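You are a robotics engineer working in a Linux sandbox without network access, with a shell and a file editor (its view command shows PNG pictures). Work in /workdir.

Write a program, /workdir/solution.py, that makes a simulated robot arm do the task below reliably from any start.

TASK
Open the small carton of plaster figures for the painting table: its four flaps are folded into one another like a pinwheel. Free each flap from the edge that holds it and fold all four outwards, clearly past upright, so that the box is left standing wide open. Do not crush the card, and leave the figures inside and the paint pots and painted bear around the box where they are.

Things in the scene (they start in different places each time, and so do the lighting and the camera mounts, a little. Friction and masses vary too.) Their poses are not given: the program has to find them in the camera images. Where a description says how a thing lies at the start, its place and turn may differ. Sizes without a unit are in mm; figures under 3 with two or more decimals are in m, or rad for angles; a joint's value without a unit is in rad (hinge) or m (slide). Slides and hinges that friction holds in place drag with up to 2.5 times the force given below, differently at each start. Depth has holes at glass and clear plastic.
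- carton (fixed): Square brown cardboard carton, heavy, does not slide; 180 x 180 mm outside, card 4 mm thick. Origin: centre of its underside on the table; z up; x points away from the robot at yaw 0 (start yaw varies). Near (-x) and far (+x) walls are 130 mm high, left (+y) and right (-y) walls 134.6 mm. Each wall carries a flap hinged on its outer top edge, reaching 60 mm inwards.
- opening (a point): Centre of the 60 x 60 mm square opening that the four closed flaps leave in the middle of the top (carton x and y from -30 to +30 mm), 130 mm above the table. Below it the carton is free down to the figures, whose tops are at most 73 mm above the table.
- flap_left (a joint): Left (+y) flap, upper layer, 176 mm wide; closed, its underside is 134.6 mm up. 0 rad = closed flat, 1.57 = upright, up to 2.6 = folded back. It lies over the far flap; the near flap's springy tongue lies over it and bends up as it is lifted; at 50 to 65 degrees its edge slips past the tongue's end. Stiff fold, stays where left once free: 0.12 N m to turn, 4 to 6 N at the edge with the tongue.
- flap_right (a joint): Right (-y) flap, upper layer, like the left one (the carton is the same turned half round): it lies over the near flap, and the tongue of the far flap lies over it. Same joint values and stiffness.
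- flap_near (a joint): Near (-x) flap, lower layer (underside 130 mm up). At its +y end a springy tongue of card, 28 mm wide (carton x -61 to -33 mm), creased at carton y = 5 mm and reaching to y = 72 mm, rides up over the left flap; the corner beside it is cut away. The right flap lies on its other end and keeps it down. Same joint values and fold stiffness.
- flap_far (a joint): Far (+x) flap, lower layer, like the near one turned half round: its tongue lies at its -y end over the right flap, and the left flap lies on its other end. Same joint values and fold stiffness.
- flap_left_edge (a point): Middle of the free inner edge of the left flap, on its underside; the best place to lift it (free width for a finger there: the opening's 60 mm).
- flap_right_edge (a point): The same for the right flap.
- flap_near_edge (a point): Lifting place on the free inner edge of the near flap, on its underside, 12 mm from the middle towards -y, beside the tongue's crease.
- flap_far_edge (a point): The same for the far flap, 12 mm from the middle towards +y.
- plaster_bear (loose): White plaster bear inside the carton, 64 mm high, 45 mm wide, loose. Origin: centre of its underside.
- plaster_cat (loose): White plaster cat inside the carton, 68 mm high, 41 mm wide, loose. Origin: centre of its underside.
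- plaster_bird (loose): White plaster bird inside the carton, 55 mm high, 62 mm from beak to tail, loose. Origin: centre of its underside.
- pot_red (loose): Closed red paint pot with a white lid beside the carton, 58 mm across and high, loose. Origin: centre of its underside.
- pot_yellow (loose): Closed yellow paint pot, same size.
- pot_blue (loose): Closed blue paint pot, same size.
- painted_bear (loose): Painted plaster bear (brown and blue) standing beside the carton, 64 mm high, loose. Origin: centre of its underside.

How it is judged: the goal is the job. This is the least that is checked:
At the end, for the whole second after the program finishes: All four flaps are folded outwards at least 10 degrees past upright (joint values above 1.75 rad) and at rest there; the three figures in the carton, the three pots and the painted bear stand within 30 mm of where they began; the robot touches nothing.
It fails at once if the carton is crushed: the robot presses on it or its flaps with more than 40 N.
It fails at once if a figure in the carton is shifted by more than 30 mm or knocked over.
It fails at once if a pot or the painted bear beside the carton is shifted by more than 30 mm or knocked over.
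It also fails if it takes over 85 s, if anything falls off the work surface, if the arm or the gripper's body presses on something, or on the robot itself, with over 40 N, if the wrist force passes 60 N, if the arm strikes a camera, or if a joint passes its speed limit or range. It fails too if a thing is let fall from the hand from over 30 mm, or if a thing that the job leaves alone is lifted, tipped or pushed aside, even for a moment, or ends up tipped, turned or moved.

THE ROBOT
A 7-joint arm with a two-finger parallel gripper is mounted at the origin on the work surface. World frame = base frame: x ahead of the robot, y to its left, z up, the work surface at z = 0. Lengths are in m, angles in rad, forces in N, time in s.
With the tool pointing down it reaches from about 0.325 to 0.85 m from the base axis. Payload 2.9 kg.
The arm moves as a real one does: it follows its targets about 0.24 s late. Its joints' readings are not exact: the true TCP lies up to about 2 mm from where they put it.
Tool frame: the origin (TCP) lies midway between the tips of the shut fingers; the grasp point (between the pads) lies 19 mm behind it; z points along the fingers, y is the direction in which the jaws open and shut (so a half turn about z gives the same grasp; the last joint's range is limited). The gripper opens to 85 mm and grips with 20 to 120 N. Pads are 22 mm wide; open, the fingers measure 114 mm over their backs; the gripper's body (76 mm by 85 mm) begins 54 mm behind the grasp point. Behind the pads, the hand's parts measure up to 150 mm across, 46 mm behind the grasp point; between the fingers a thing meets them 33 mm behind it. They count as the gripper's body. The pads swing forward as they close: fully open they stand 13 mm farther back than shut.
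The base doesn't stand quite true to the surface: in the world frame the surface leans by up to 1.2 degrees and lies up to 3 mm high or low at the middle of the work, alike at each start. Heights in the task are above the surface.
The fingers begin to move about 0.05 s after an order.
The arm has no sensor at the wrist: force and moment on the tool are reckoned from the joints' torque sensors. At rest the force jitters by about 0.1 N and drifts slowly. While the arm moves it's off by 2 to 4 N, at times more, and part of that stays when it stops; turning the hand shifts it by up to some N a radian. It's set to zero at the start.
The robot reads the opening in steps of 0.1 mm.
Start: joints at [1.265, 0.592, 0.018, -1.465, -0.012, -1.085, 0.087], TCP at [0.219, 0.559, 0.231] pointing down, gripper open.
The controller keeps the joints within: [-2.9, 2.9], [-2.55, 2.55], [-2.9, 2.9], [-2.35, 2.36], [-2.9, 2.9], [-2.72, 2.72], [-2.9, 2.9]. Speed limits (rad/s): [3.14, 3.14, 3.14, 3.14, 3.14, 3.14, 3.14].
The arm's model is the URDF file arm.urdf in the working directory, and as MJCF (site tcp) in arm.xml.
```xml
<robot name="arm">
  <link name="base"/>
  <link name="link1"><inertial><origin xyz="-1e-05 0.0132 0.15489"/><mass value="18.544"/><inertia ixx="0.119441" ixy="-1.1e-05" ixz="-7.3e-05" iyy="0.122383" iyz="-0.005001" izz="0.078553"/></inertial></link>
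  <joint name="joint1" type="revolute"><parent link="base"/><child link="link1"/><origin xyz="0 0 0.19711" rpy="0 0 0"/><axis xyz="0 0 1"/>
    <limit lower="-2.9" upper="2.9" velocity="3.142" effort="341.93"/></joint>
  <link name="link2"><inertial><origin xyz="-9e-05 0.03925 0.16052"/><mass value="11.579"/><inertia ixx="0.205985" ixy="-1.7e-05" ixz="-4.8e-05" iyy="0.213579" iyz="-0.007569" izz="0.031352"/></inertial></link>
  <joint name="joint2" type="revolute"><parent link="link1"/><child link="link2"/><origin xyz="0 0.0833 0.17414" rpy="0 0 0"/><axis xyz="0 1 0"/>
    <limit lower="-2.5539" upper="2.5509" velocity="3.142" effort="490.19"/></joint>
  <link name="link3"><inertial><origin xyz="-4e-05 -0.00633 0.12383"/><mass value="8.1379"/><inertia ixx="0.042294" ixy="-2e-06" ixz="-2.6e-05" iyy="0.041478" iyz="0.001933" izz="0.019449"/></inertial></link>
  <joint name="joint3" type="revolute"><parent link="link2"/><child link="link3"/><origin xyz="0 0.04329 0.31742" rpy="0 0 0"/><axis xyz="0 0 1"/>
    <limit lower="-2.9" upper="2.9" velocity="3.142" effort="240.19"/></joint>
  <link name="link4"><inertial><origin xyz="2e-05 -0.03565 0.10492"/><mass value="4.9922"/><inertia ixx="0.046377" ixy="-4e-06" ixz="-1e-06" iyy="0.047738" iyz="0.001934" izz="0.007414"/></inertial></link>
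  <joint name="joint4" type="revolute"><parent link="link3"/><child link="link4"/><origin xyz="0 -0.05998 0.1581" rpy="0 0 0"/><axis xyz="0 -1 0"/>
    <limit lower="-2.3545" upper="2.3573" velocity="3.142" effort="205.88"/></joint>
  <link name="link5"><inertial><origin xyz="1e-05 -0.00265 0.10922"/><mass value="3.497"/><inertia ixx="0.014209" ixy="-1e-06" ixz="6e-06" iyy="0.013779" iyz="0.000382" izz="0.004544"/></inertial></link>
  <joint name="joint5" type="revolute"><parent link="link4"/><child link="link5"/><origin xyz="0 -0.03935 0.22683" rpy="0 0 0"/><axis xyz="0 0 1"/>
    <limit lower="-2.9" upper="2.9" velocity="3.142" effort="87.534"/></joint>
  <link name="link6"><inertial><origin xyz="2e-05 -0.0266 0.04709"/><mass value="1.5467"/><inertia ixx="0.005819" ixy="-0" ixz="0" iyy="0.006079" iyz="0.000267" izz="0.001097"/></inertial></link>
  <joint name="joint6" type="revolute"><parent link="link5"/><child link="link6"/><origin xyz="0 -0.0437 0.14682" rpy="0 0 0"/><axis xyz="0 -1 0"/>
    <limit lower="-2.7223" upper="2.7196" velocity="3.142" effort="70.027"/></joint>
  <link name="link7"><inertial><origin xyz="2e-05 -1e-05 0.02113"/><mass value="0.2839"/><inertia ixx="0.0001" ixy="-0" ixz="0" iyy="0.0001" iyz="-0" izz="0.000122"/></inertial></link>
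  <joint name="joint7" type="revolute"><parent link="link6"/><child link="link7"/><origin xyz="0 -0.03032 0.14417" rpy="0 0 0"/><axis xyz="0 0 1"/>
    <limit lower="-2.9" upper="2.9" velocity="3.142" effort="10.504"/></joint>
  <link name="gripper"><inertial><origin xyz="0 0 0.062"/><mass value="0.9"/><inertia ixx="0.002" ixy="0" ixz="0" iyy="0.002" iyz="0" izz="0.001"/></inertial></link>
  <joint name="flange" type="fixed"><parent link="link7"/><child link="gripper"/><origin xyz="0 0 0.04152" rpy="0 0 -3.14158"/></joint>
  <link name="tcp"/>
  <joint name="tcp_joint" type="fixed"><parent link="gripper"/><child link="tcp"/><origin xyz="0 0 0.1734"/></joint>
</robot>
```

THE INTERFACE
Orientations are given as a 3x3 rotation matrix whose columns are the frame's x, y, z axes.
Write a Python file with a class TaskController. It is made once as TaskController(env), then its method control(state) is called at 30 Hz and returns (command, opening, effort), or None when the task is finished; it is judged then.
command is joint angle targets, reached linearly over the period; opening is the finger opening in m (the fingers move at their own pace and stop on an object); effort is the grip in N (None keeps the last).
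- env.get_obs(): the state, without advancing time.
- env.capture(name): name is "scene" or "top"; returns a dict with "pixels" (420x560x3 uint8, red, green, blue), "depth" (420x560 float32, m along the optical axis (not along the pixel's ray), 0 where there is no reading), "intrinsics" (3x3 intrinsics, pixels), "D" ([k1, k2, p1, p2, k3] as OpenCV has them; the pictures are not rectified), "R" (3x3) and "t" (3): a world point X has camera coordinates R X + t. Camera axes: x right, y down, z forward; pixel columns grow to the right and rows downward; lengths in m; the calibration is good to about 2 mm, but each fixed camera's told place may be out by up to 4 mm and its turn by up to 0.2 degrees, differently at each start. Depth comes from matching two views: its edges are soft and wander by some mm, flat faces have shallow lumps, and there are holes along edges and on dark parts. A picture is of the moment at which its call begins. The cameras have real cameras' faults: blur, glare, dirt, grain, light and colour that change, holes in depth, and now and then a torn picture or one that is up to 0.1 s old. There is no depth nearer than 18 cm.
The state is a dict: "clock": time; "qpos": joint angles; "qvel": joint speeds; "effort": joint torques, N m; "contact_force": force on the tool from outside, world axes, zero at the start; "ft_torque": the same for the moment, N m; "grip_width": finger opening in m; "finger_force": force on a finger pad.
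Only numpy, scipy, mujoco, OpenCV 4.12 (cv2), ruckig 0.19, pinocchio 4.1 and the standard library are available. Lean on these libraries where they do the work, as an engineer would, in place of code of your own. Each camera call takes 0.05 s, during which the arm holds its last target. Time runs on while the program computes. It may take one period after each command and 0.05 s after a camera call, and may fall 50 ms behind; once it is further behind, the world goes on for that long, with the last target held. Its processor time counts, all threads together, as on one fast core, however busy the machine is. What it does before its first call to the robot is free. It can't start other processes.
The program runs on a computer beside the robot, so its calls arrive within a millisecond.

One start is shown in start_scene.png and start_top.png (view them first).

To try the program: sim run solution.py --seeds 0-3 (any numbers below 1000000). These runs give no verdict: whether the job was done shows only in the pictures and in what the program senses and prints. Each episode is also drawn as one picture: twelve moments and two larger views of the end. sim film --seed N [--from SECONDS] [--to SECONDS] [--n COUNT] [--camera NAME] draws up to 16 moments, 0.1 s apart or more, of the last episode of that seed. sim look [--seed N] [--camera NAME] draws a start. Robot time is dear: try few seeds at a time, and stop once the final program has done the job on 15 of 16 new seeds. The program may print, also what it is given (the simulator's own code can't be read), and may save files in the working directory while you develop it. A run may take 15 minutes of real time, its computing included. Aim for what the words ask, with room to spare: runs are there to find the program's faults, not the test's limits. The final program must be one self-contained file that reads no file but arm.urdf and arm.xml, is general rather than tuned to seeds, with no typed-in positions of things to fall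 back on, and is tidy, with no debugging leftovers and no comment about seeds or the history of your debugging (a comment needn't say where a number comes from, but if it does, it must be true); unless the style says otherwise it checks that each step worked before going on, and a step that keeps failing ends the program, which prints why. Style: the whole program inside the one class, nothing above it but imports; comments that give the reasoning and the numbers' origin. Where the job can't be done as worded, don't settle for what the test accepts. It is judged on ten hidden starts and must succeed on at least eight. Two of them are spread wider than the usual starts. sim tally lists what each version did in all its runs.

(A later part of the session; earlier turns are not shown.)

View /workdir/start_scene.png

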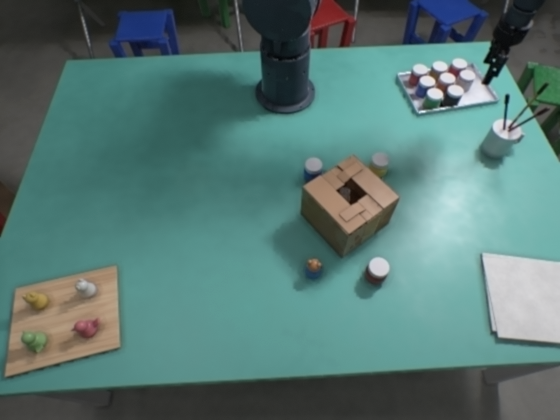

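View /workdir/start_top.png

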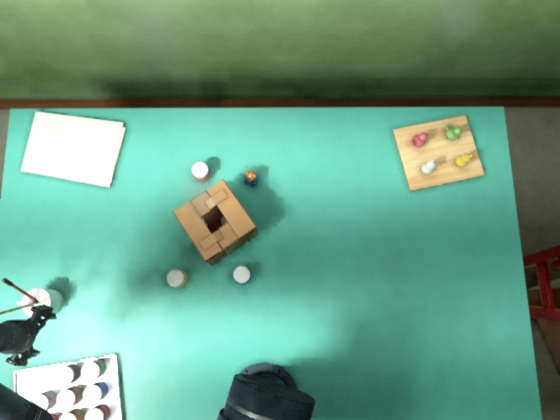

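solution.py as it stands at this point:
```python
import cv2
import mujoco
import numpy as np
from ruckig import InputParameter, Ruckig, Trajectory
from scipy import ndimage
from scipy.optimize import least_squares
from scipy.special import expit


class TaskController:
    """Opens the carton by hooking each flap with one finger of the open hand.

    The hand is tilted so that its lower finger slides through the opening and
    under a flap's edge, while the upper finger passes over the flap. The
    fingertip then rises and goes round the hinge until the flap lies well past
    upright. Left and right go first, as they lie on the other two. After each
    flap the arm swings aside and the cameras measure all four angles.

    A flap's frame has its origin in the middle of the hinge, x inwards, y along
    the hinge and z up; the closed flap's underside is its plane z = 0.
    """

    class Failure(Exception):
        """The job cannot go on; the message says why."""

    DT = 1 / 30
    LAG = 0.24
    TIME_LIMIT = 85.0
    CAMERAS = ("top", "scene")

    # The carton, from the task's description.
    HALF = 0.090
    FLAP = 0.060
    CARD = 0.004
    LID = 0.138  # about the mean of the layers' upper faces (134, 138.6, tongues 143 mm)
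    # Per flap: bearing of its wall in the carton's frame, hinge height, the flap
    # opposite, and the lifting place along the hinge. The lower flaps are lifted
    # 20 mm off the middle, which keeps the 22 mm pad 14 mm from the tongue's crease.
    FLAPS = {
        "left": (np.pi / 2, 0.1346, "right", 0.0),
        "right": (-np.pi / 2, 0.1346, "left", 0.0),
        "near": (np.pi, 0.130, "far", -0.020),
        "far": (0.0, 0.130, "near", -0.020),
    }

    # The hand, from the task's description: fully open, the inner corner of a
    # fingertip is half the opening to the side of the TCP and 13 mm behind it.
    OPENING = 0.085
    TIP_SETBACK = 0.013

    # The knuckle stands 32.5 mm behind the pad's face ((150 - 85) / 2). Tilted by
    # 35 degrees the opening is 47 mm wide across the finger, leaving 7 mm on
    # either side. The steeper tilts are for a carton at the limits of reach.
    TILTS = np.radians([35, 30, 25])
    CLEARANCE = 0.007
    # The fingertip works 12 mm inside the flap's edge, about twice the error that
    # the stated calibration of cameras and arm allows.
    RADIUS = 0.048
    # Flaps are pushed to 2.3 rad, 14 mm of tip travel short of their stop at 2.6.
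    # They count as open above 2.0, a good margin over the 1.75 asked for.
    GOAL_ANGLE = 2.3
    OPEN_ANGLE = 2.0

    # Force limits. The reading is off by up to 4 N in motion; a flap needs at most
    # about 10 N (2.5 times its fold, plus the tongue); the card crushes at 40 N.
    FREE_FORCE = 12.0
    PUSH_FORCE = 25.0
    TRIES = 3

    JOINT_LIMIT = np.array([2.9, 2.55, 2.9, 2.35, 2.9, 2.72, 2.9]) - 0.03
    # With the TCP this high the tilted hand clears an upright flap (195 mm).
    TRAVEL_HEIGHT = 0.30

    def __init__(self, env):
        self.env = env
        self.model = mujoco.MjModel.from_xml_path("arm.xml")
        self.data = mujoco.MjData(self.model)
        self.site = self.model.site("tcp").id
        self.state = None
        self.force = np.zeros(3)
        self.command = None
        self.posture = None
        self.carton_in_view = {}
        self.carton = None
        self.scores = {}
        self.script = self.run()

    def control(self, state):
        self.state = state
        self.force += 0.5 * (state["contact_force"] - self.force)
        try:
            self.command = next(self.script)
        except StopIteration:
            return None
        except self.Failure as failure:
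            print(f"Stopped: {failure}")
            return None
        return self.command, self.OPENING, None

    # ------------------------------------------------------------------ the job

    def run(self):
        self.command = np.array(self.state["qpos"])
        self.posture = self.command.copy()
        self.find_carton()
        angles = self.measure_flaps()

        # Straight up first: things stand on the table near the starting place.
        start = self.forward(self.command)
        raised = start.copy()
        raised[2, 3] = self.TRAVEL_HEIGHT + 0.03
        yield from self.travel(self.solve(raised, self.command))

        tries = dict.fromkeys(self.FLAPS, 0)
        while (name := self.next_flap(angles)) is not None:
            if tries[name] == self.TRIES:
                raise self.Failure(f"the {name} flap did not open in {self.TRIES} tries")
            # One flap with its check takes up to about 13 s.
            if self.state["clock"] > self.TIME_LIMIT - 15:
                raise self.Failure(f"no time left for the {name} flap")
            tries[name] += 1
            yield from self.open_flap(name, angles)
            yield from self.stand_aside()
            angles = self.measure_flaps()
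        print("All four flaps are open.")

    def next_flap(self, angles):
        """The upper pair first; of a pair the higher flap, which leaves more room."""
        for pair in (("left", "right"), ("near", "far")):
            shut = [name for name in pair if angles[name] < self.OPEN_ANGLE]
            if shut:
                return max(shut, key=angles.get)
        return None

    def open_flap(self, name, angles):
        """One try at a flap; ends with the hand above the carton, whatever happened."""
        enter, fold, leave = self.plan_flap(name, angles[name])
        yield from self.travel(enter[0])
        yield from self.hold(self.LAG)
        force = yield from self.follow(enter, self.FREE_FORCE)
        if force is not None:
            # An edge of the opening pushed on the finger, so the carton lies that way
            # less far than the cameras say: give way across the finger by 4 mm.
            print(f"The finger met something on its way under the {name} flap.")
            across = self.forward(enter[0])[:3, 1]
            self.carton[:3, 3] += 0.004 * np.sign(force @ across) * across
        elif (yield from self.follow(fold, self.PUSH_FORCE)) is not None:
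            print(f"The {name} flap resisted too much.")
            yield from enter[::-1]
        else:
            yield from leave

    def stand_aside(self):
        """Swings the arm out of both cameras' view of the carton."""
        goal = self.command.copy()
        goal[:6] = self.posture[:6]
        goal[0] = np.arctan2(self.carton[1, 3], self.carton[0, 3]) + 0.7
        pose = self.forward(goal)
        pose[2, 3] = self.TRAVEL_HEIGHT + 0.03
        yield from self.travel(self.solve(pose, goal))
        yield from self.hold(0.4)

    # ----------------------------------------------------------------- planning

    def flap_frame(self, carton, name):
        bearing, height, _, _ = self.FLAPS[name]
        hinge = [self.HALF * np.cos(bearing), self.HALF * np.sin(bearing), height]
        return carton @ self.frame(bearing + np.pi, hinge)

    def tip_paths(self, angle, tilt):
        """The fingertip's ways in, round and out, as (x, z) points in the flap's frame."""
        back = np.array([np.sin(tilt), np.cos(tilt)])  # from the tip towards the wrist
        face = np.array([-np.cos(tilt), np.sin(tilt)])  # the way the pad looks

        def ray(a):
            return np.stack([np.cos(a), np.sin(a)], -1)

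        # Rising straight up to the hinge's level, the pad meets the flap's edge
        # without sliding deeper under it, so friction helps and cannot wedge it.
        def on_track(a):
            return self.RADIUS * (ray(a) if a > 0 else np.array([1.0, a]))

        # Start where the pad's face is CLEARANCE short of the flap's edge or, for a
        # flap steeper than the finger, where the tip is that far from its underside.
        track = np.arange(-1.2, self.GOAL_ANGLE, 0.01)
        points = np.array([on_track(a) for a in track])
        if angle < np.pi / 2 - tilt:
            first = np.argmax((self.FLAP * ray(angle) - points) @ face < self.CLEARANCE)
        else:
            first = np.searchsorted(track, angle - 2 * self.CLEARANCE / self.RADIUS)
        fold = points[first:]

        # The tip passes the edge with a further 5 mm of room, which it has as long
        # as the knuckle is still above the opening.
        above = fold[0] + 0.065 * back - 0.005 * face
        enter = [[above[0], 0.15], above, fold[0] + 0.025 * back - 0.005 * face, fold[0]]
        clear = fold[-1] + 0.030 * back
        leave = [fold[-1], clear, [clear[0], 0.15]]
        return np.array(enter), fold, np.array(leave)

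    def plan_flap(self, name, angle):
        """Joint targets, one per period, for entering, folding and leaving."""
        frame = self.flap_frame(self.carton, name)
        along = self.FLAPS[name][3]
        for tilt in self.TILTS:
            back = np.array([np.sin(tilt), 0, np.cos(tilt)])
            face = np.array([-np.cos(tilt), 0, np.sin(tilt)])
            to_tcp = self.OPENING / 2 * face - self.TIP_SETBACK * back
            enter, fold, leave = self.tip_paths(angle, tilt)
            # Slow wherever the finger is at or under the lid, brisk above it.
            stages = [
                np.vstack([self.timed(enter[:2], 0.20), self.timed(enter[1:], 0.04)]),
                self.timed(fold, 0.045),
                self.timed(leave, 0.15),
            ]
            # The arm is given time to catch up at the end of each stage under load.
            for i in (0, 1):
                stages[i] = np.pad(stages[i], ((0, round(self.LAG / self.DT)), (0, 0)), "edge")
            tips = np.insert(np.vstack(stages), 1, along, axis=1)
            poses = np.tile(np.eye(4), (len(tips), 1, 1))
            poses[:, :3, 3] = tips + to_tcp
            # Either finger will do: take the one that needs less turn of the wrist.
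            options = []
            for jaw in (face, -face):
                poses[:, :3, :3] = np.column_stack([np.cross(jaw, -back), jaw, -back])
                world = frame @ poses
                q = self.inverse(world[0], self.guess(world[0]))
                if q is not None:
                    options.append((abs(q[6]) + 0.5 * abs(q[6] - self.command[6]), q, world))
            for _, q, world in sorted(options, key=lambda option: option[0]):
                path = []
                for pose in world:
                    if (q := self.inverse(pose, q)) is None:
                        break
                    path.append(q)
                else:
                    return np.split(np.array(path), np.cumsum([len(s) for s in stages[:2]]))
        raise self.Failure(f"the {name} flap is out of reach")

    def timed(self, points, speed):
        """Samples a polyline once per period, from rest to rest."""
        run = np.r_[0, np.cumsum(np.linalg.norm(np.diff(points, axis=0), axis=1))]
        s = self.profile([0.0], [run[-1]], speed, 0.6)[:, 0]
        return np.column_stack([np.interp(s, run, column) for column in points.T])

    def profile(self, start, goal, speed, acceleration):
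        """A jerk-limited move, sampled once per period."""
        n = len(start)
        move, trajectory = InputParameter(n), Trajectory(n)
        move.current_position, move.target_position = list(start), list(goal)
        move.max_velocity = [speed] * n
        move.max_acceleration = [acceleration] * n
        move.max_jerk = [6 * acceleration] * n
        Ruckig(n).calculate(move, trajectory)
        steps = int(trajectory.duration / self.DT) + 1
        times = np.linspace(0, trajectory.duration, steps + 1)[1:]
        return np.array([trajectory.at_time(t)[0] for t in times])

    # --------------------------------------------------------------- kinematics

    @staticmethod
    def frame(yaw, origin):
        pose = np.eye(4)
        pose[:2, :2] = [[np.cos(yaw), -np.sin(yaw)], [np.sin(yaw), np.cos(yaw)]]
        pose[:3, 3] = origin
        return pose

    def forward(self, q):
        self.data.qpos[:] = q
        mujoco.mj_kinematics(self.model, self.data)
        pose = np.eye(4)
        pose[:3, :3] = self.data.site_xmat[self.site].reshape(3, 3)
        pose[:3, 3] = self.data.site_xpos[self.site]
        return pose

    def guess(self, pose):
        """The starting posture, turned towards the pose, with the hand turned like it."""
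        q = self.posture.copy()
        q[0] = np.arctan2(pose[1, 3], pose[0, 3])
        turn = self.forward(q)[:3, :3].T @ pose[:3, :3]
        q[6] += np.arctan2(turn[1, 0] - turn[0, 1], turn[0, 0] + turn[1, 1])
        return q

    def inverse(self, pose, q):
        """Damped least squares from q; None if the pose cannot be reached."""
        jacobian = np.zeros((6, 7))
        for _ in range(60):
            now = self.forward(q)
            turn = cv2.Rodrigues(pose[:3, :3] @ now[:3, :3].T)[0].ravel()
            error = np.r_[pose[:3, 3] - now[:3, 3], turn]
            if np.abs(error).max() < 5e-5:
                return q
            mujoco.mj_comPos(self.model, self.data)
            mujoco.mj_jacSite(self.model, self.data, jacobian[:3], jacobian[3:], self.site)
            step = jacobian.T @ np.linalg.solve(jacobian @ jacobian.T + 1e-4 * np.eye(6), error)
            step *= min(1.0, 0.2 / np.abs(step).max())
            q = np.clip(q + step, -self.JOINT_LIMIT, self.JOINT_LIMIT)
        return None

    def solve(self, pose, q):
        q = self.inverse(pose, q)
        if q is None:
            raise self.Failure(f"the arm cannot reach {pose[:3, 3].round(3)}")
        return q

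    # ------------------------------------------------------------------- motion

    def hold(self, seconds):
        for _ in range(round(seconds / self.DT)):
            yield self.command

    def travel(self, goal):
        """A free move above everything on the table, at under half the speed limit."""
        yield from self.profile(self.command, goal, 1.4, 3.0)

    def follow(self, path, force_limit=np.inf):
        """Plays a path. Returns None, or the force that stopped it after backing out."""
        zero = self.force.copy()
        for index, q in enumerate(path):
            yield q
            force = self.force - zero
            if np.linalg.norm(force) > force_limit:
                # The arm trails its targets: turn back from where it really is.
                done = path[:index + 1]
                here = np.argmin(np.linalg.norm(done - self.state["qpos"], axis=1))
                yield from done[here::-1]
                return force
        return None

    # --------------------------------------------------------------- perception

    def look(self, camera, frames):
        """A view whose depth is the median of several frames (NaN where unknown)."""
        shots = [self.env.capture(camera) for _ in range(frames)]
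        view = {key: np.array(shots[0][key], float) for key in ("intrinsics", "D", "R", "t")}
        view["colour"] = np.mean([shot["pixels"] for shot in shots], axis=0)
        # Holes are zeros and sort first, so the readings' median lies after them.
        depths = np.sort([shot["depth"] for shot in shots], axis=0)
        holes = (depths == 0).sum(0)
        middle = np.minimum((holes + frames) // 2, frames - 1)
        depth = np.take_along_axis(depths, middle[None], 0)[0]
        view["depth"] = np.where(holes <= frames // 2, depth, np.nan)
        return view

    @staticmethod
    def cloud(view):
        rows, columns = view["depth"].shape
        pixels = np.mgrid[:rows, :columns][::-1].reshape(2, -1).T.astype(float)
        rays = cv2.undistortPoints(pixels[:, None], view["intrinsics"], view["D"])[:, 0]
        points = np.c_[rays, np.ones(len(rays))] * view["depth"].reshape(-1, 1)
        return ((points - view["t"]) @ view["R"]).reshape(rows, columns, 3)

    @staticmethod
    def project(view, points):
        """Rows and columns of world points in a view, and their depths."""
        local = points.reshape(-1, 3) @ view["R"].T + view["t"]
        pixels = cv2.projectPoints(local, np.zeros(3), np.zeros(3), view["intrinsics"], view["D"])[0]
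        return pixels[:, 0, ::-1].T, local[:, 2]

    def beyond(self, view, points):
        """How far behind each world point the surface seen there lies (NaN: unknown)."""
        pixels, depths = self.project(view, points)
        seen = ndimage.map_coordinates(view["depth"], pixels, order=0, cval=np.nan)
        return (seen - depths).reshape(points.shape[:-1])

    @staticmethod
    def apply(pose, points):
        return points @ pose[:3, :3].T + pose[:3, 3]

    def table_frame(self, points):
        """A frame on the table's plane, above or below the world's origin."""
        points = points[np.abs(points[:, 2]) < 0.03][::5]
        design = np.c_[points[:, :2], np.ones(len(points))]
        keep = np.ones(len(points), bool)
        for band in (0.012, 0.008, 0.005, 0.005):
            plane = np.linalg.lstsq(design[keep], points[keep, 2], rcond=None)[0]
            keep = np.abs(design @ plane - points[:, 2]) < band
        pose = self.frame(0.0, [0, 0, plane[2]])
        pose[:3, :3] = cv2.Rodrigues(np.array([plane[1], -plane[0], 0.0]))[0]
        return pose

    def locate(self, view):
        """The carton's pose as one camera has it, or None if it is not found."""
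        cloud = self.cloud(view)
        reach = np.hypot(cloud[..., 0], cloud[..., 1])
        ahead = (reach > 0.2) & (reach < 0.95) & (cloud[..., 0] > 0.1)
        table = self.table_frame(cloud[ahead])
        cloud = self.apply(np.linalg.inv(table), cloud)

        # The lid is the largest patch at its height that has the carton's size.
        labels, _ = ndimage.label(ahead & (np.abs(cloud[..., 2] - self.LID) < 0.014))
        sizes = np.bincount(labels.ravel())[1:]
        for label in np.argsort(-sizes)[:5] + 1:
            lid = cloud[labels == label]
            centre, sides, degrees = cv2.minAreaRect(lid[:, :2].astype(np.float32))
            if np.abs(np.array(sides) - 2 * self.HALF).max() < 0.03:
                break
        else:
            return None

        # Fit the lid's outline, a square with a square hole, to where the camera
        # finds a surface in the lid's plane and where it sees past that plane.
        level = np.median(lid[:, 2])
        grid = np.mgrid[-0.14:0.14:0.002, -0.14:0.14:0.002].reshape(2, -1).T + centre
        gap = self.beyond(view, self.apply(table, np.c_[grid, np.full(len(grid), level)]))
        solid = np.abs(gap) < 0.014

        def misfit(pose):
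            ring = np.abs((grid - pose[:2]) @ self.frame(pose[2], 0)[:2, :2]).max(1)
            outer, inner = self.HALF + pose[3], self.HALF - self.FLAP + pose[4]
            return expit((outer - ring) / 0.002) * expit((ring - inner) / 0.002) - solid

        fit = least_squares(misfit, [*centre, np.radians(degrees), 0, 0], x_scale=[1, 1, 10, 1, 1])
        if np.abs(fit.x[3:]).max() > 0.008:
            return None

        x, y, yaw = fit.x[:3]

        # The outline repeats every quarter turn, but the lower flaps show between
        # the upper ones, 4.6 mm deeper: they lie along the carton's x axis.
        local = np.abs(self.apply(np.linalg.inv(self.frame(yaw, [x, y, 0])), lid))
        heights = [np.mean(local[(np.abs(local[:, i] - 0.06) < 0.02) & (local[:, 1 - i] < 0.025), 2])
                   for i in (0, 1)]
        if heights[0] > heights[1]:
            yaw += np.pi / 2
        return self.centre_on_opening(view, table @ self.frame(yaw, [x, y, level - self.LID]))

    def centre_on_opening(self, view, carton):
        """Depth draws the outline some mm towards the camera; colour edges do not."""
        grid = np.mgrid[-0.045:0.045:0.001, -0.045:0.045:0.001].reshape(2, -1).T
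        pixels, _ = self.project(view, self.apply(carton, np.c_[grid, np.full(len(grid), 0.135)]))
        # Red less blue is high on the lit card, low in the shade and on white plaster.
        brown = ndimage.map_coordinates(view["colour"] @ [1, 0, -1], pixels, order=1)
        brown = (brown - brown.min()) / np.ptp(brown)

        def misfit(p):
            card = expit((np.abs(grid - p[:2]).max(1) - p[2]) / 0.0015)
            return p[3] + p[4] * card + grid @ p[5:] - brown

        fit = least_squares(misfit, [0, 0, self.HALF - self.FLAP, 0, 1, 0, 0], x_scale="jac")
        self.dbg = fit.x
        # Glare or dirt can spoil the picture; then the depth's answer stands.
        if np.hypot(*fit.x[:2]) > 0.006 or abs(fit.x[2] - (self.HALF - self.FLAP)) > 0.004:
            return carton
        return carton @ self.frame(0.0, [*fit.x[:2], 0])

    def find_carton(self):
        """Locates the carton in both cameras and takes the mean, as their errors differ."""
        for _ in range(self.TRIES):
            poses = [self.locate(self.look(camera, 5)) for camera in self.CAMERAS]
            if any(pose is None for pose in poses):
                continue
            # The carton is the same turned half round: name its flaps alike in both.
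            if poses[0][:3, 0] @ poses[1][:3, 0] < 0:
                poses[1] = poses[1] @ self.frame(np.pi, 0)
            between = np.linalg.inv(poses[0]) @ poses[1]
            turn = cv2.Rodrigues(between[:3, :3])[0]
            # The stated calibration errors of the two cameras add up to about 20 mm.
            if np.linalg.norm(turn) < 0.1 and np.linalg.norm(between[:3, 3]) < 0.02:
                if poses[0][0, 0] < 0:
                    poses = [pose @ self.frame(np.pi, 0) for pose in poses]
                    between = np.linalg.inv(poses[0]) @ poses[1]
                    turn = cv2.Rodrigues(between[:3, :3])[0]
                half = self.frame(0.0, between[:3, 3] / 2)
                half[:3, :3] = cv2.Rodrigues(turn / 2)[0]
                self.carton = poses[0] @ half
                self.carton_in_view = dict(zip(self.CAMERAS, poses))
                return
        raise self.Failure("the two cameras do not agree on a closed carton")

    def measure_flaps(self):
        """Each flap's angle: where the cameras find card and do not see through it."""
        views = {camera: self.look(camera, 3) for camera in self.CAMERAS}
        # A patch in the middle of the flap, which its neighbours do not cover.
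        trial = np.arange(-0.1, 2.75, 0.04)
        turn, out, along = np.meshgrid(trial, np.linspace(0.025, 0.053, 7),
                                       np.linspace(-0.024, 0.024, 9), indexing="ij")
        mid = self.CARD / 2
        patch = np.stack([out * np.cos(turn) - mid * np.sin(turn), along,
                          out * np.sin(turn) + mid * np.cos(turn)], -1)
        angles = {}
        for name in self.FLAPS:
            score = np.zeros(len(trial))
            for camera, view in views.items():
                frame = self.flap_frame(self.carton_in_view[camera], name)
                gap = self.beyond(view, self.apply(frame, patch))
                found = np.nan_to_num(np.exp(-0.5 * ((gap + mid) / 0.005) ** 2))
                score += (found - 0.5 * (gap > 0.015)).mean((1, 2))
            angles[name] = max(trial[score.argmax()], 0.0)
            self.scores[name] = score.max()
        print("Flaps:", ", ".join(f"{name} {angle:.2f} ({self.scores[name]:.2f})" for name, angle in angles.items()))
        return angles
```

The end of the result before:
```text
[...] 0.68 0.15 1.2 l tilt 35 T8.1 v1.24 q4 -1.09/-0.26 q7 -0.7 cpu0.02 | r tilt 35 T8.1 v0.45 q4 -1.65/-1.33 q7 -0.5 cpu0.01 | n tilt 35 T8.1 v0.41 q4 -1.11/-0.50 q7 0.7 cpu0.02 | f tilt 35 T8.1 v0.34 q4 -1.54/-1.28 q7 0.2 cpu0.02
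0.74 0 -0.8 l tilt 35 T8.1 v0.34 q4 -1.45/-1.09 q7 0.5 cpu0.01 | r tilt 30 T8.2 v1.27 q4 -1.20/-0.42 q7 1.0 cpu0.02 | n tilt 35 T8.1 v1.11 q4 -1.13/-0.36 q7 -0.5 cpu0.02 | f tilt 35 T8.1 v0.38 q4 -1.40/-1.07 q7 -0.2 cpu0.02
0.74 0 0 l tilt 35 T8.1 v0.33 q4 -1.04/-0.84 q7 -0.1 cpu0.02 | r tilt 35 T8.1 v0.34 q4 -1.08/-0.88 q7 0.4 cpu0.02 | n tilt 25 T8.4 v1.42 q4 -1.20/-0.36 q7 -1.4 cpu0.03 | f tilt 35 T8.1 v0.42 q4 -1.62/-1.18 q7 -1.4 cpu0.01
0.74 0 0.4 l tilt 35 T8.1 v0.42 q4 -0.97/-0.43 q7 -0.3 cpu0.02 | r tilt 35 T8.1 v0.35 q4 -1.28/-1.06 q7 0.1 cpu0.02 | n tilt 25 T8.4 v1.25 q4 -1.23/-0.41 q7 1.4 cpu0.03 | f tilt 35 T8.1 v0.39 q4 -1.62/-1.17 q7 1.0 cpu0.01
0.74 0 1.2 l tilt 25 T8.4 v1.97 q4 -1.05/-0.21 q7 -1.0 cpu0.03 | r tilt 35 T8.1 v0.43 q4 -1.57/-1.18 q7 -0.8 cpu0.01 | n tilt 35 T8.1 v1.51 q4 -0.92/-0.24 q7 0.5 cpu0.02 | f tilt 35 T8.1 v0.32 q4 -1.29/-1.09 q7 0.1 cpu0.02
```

```bash
cd /workdir; sed -i 's/np.hypot(\*fit.x\[:2\]) > 0.006/np.hypot(*fit.x[:2]) > 0.008/' solution.py
cat > mkdbg.py <<'E'
s=open('solution.py').read()
s+='''

import pickle,time
_Base=TaskController
class TaskController(_Base):
    def __init__(s,env):
        super().__init__(env); s.log=[]; s.cur=None; s.views=[]
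    def plan_flap(s,name,a):
        s.cur=name; r=super().plan_flap(name,a); print('t=%.1f'%s.state['clock'],name); return r
    def look(s,cam,n):
        v=super().look(cam,n); s.views.append((cam,s.state['clock'],{**v,'colour':v['colour'].astype('u1')})); return v
    def control(s,st):
        r=super().control(st)
        s.log.append((st,s.command.copy(),s.cur,None if s.carton is None else s.carton.copy()))
        if r is None:
            fn='/workdir/data/log_%d.pkl'%time.time_ns()
            pickle.dump(dict(log=s.log,views=s.views,civ=s.carton_in_view),open(fn,'wb')); print(fn, None if s.carton is None else (s.carton[:3,3].round(3), np.degrees(np.arctan2(s.carton[1,0],s.carton[0,0])).round()))
        return r
'''
open('dbg.py','w').write(s)
E
python mkdbg.py; sim run dbg.py --seeds 0; ls pics
```

```text
seed 0: ran (49.13 s, 0.2 s of it while the program computed)
  peaks (forces smoothed over 0.04 s; joint_speed as a share of its limit): {'wrist_N': 10.08, 'joint_speed': 0.44}
  printed:
    Flaps: left 0.02 (1.80), right 0.02 (1.78), near 0.02 (1.51), far 0.02 (1.63)
    t=1.8 left
    Flaps: left 2.14 (1.51), right 0.02 (1.84), near 0.02 (1.56), far 0.02 (1.62)
    t=13.5 right
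    Flaps: left 2.14 (1.60), right 2.18 (1.74), near 0.02 (1.61), far 0.14 (1.71)
    t=24.6 far
    Flaps: left 2.18 (1.52), right 2.14 (1.67), near 0.02 (1.60), far 2.18 (1.22)
    t=36.0 near
    Flaps: left 2.18 (1.59), right 2.18 (1.70), near 2.26 (1.40), far 2.18 (1.20)
    All four flaps are open.
    /workdir/data/log_1799222427989490853.pkl (array([ 0.543, -0.05 , -0.   ]), np.float64(-39.0))
seed 0 drawn, picture: /workdir/pics/film_7_0.png
1 run
film_7_0.png
```

View /workdir/pics/film_7_0.png

```bash
cd /workdir; python -c "import matplotlib" ; cat > an.py <<'E'
import pickle,sys,numpy as np,cv2
from solution import TaskController as T
c=T(None); rows=[]
for fn in sys.argv[1:]:
    L=pickle.load(open(fn,'rb'))['log']
    im=np.full((330,1900,3),255,'u1')
    t=np.array([l[0]['clock'] for l in L]); F=np.array([l[0]['contact_force'] for l in L])
    tip=[];err=[];Fl=[]
    for st,q,n,car in L:
        if n is None: tip.append([0,0,.2]);Fl.append([0,0,0]);continue
        P=np.linalg.inv(c.flap_frame(car,n))@c.forward(st['qpos']); y=P[:3,1]*np.sign(P[2,1])
        tip.append(P[:3,3]-.0425*y-.013*P[:3,2]); Fl.append(c.flap_frame(car,n)[:3,:3].T@st['contact_force'])
    tip=np.array(tip);Fl=np.array(Fl)
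    def pl(v,col): cv2.polylines(im,[np.c_[t*36,165-np.clip(v,-170,170)].astype('i4')],False,col,1,cv2.LINE_AA)
    for k in range(-15,16,5): pl(0*t+k*10,(210,210,210))
    pl(Fl[:,0]*10,(0,0,255));pl(Fl[:,1]*10,(0,160,0));pl(Fl[:,2]*10,(255,0,0));pl(tip[:,2]*1000,(0,0,0));pl(tip[:,0]*1000,(0,160,255))
    for k in range(0,52,2): cv2.putText(im,str(k),(k*36,325),0,.4,(0,0,0))
    rows.append(im)
    print((L[-1][0]['qpos']-L[-1][1]).round(4), (L[3][0]['qpos']-L[3][1]).round(4))
cv2.imwrite('a.png',np.vstack(rows))
E
python an.py data/log_*.pkl; sim film --seed 0 --from 4.5 --to 10.5 --n 12
```

View /workdir/a.png

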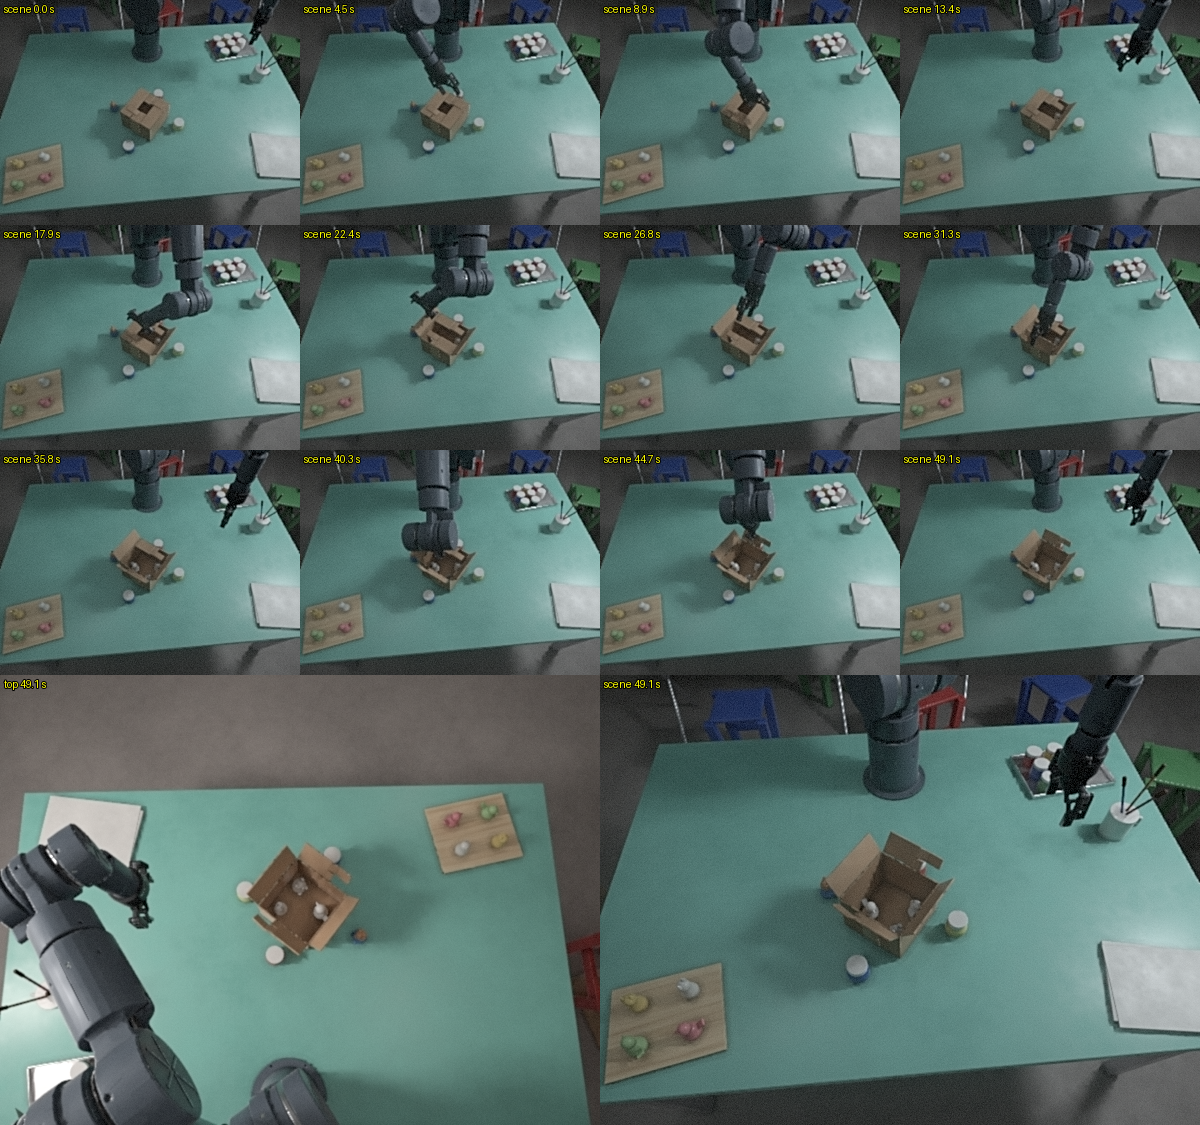

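```text
[-0.0053  0.0007  0.0019 -0.0016  0.0031 -0.0046 -0.0001] [ 0.0023  0.0063 -0.0036 -0.0068  0.0016  0.007  -0.0014]
picture: /workdir/pics/part_0_0.png
Traceback (most recent call last):
  File "<string>", line 1, in <module>
    import matplotlib
ModuleNotFoundError: No module named 'matplotlib'
```

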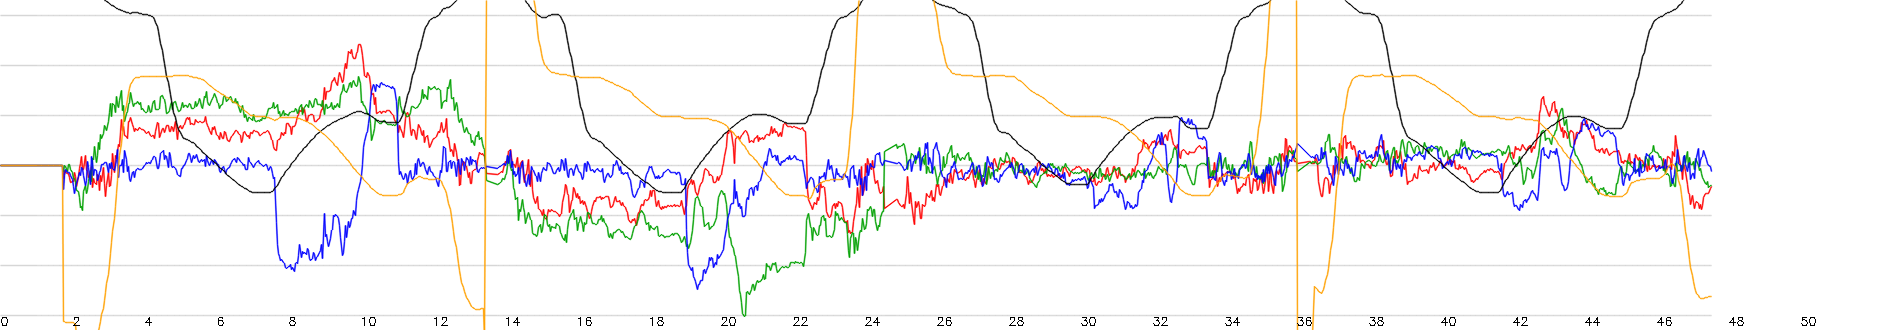

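View /workdir/pics/part_0_0.png

```bash
cd /workdir; cat > an2.py <<'E'
import pickle,sys,numpy as np
from solution import TaskController as T
np.set_printoptions(precision=1,suppress=True,linewidth=170)
c=T(None)
def tip(car,n,q):
    P=np.linalg.inv(c.flap_frame(car,n))@c.forward(q); y=P[:3,1]*np.sign(P[2,1]); return (P[:3,3]-.0425*y-.013*P[:3,2])*1e3
L=pickle.load(open(sys.argv[1],'rb'))['log']
for i in list(range(0,12))+list(range(170,330,4)):
    st,q,n,car=L[i]; n=n or 'left'
    print('%.2f'%st['clock'],tip(car,n,L[max(i-7,0)][1]),tip(car,n,st['qpos']),(st['qpos']-L[max(i-7,0)][1])*1e3,st['contact_force'],st['grip_width'])
E
python an2.py data/log_*.pkl
```

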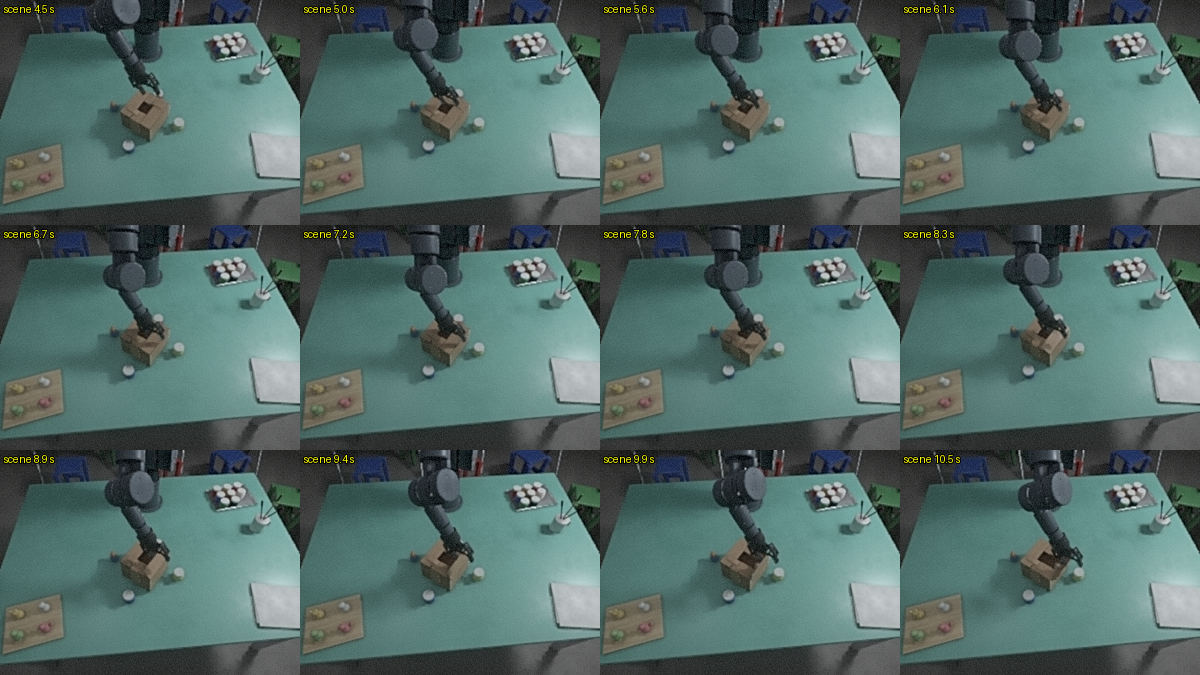

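```text
0.00 [-159.4 -677.1   98.1] [-159.4 -677.1   98. ] [ 0.1  0.1 -0.1 -0.1  0.1  0.1 -0.1] [0. 0. 0.] 0.085347
1.03 [-159.4 -677.1   98.1] [-159.5 -677.2   98.3] [ 0.2 -0.2 -0.2  0.1  0.1  0.1 -0.1] [ 0.2 -0.9  0.2] 0.085347
1.07 [-159.4 -677.1   98.1] [-159.5 -677.2   98.3] [ 0.2 -0.2 -0.2  0.1  0.1  0.1 -0.1] [ 0.2 -0.9  0.2] 0.08512900000000001
1.10 [-159.4 -677.1   98.1] [-159.5 -677.1   98.3] [ 0.1 -0.2 -0.2  0.1  0.1  0.1 -0.1] [ 0.3 -1.   0.1] 0.08502
1.13 [-159.4 -677.1   98.1] [-159.6 -677.1   98.3] [ 0.1 -0.2 -0.2  0.1  0.1  0.1 -0.1] [ 0.3 -0.9  0.1] 0.08502
1.17 [-159.4 -677.1   98.1] [-159.5 -677.2   98.3] [ 0.1 -0.2 -0.2  0.1  0.1  0.1 -0.1] [ 0.2 -0.9  0.1] 0.08502
1.20 [-159.4 -677.1   98.1] [-159.5 -677.2   98.3] [ 0.2 -0.2 -0.2  0.1  0.1  0.1 -0.1] [ 0.3 -0.8  0. ] 0.08502
1.23 [-159.4 -677.1   98.1] [-159.5 -677.2   98.3] [ 0.2 -0.2 -0.2  0.1  0.1  0.1 -0.1] [ 0.3 -1.   0. ] 0.08502
1.27 [-159.8 -677.2   98.8] [-159.5 -677.2   98.3] [ 0.7  0.5 -0.9 -0.7  0.5  0.9 -0.5] [ 0.4 -0.9  0.1] 0.08502
1.30 [-160.5 -677.6  100.7] [-159.4 -677.1   98.5] [ 1.5  2.7 -2.2 -2.   1.1  1.4 -0.9] [ 0.2 -1.1 -0.5] 0.08502
1.33 [-161.7 -678.2  104.1] [-159.  -677.1   99.5] [ 2.1  6.2 -3.1 -3.3  1.7 -0.1 -1.4] [ 0.2 -1.1 -1.3] 0.08502
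1.37 [-163.3 -679.   109.1] [-158.7 -677.6  102.1] [ 2.7  9.5 -3.3 -4.6  2.3 -2.2 -1.8] [ 0.  -0.7 -2.3] 0.08502
6.67 [ 56.4  -0.  -19.8] [ 58.7  -3.6 -20.5] [-1.1 -1.9 -0.9 -6.3 -0.8 -2.5  0.1] [ 2.2 -5.6  0.4] 0.08502
6.80 [ 52.6  -0.  -23.5] [ 54.1  -1.3 -23.2] [-1.2 -2.  -0.8 -2.8 -0.7 -2.3  0. ] [ 1.6 -5.5  0. ] 0.08502
6.93 [ 49.   -0.  -26.9] [ 50.5  -0.9 -26.1] [-1.6 -2.5 -1.  -1.9 -1.  -3.4 -0.1] [ 2.  -5.   0.4] 0.08502
7.07 [ 48.   -0.  -27.8] [ 49.   -0.6 -27.5] [-1.  -1.3 -0.7 -1.2 -0.6 -2.1 -0.1] [ 1.4 -5.6 -0.1] 0.08502
7.20 [ 48.   -0.  -27.8] [ 48.4  -0.1 -27.6] [-0.4 -0.7 -0.3 -0.5 -0.2 -0.7 -0.1] [ 1.6 -5.1  0.1] 0.08502
7.33 [ 48.   -0.  -27.8] [ 48.2   0.  -27.5] [ 0.  -0.7 -0.3 -0.1 -0.2 -0.5 -0.1] [ 1.6 -5.5 -0.2] 0.08502
7.47 [ 48.   -0.  -25.3] [ 47.1  -0.1 -27.2] [ 0.   3.8  1.7  0.   2.5  3.8 -1.2] [ 2.3 -6.1 -0.6] 0.08502
7.60 [ 48.   -0.  -19.4] [ 45.1  -0.7 -25.5] [-0.8 11.8  6.5 -0.6  7.6 11.9 -2.9] [ 3.6 -5.4 -1.4] 0.08502
7.73 [ 48.   -0.  -13.5] [ 46.8  -1.4 -18.4] [-0.9  8.7  4.4 -1.8  3.7  7.2 -3.3] [ 2.3 -5.2 -8.9] 0.08502
7.87 [48.  -0.  -7.5] [ 47.8  -0.9 -10.4] [-1.   4.6  2.3 -2.3  2.7  4.9 -3.2] [ 2.3 -5.7 -9.8] 0.08502
8.00 [48.  -0.  -1.5] [47.8 -0.5 -3.6] [-0.9  3.1  1.8 -1.8  2.2  3.9 -3.2] [  1.1  -6.4 -10.1] 0.08502
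8.13 [47.8 -0.   4.4] [47.7 -0.2  2.6] [-0.9  2.9  1.4 -1.3  1.8  3.5 -3. ] [  1.7  -6.3 -10.3] 0.08502
8.27 [46.9 -0.  10.3] [46.9  0.   8.7] [-1.   2.6  1.3 -1.   1.8  3.2 -3.2] [ 0.9 -7.  -9.9] 0.08502
8.40 [45.2 -0.  16.1] [45.3  0.1 14.6] [-1.2  2.3  1.2 -1.   1.7  2.9 -3.6] [ 0.2 -7.6 -8.7] 0.08502
8.53 [42.9 -0.  21.6] [43.1  0.2 20.2] [-1.5  2.1  1.  -1.1  1.8  2.6 -3.9] [ 1.8 -7.2 -8.4] 0.08502
8.67 [39.9 -0.  26.7] [40.3  0.2 25.4] [-1.8  1.9  0.9 -1.3  1.8  2.3 -4.1] [ 1.2 -7.5 -9.3] 0.08502
8.80 [36.2 -0.  31.5] [36.9  0.1 30.2] [-2.   1.7  0.8 -1.5  1.8  2.  -4.3] [ 2.2 -7.5 -9.3] 0.08502
8.93 [32.1 -0.  35.7] [32.8  0.1 34.5] [-2.2  1.5  0.7 -1.6  1.8  1.7 -4.5] [ 1. -8. -8.] 0.08502
9.07 [27.4 -0.  39.4] [28.2  0.1 38.5] [-2.3  1.   0.6 -1.6  1.8  1.1 -4.7] [-0.  -9.6 -6.9] 0.08502
9.20 [22.3 -0.  42.5] [23.8  0.  41.4] [-2.7  0.9  0.1 -2.2  1.3  1.  -4.5] [ -0.3 -10.3  -6.5] 0.08502
9.33 [16.8 -0.  45. ] [18.6  0.1 44. ] [-2.9  0.6 -0.1 -2.2  1.3  0.4 -4.3] [ -0.8 -10.1  -5. ] 0.08502
9.47 [11.1 -0.  46.7] [12.9 -0.  46.1] [-3.  -0.2 -0.1 -2.2  1.2 -0.3 -4.5] [ -0.3 -11.3  -7.3] 0.08502
9.60 [ 5.2 -0.  47.7] [ 7.  -0.2 48.4] [-3.1 -2.4 -0.4 -2.2  1.1 -2.4 -4.4] [ -0.7 -12.5  -6.1] 0.08502
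9.73 [-0.7 -0.  48. ] [ 1.2 -0.5 50.6] [-3.1 -5.8 -0.9 -2.1  0.9 -5.8 -4.2] [ -0.6 -13.9  -6. ] 0.08502
9.87 [-6.7 -0.  47.5] [-4.6 -1.  52.9] [ -3.1 -10.5  -1.7  -1.9   0.7 -10.4  -3.9] [ -0.5 -13.3  -5. ] 0.08502
10.00 [-12.5  -0.   46.3] [-10.2  -1.3  53.5] [ -3.  -13.5  -2.7  -1.3   0.7 -14.5  -3.6] [ -1.3 -14.5  -1.7] 0.08502
10.13 [-18.2  -0.   44.4] [-15.7  -1.2  52. ] [ -2.6 -13.9  -3.9  -0.9   1.3 -15.1  -2.5] [ -1.  -10.7   2.3] 0.08502
10.27 [-23.6  -0.   41.8] [-20.9  -1.   49.9] [ -2.  -14.4  -5.3  -0.3   1.9 -16.3  -1.5] [ -1.7 -10.    4.8] 0.08502
10.40 [-28.6  -0.   38.6] [-25.6  -0.1  46.4] [ -1.5 -13.6  -6.6   0.1   2.4 -14.4  -1.4] [-0.9 -7.   7.8] 0.08502
10.53 [-31.5  -0.   36.2] [-29.1   0.   43.8] [ -1.2 -12.6  -6.2   1.    2.1 -14.3  -1. ] [-0.  -6.8  7.8] 0.08502
10.67 [-31.6  -0.   36.1] [-30.3   0.1  43.1] [  0.3 -11.   -5.9   2.    1.9 -12.6   0.3] [ 0.2 -6.9  8.1] 0.08502
10.80 [-31.6  -0.   36.1] [-30.6   0.1  42.9] [  0.8 -10.5  -5.8   2.3   1.8 -11.9   0.8] [-0.2 -6.8  7.9] 0.08502
10.93 [-31.3  -0.   36.6] [-30.6   0.1  42.9] [  1.2  -9.6  -5.5   2.4   1.6 -11.    1.2] [ 0.1 -6.4  7.7] 0.08502
11.07 [-27.6  -0.   41.9] [-30.    0.3  42.8] [ 4.9  0.5 -2.1  3.5  1.3  0.6  0.6] [ 2.9 -6.5  0.3] 0.08502
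11.20 [-18.5  -0.   54.9] [-27.1  -2.8  52.5] [11.   8.1  4.3  6.2  0.2  4.   3.6] [ 2.3 -5.4 -1.5] 0.08502
11.33 [-14.4  -0.   73.1] [-18.4  -2.6  69.1] [ 6.4  6.6  2.7 -1.4  1.3  7.5 -0.2] [ 0.5 -7.1 -1.8] 0.08502
11.47 [-14.4  -0.   92.8] [-15.6   0.2  89.4] [-1.   4.8  3.1 -3.1  3.9  8.7 -6.1] [ 2.2 -6.5 -1.5] 0.08502
11.60 [-14.4  -0.  112.5] [-12.4   2.6 108.4] [-7.3  5.4  2.4 -4.   4.5  9.1 -8.2] [ 2.4 -6.2  0.4] 0.08502
11.73 [-14.4  -0.  131.7] [-12.7   2.3 126.6] [ -6.7   6.2   2.3  -5.6   5.5  10.7 -10.5] [ 4.  -7.   0.2] 0.08502
11.87 [-14.4  -0.  145.5] [-14.    1.4 140.6] [ -3.9   5.4   2.   -6.2   5.8  11.6 -11.2] [ 3.2 -6.4 -1. ] 0.08502
```

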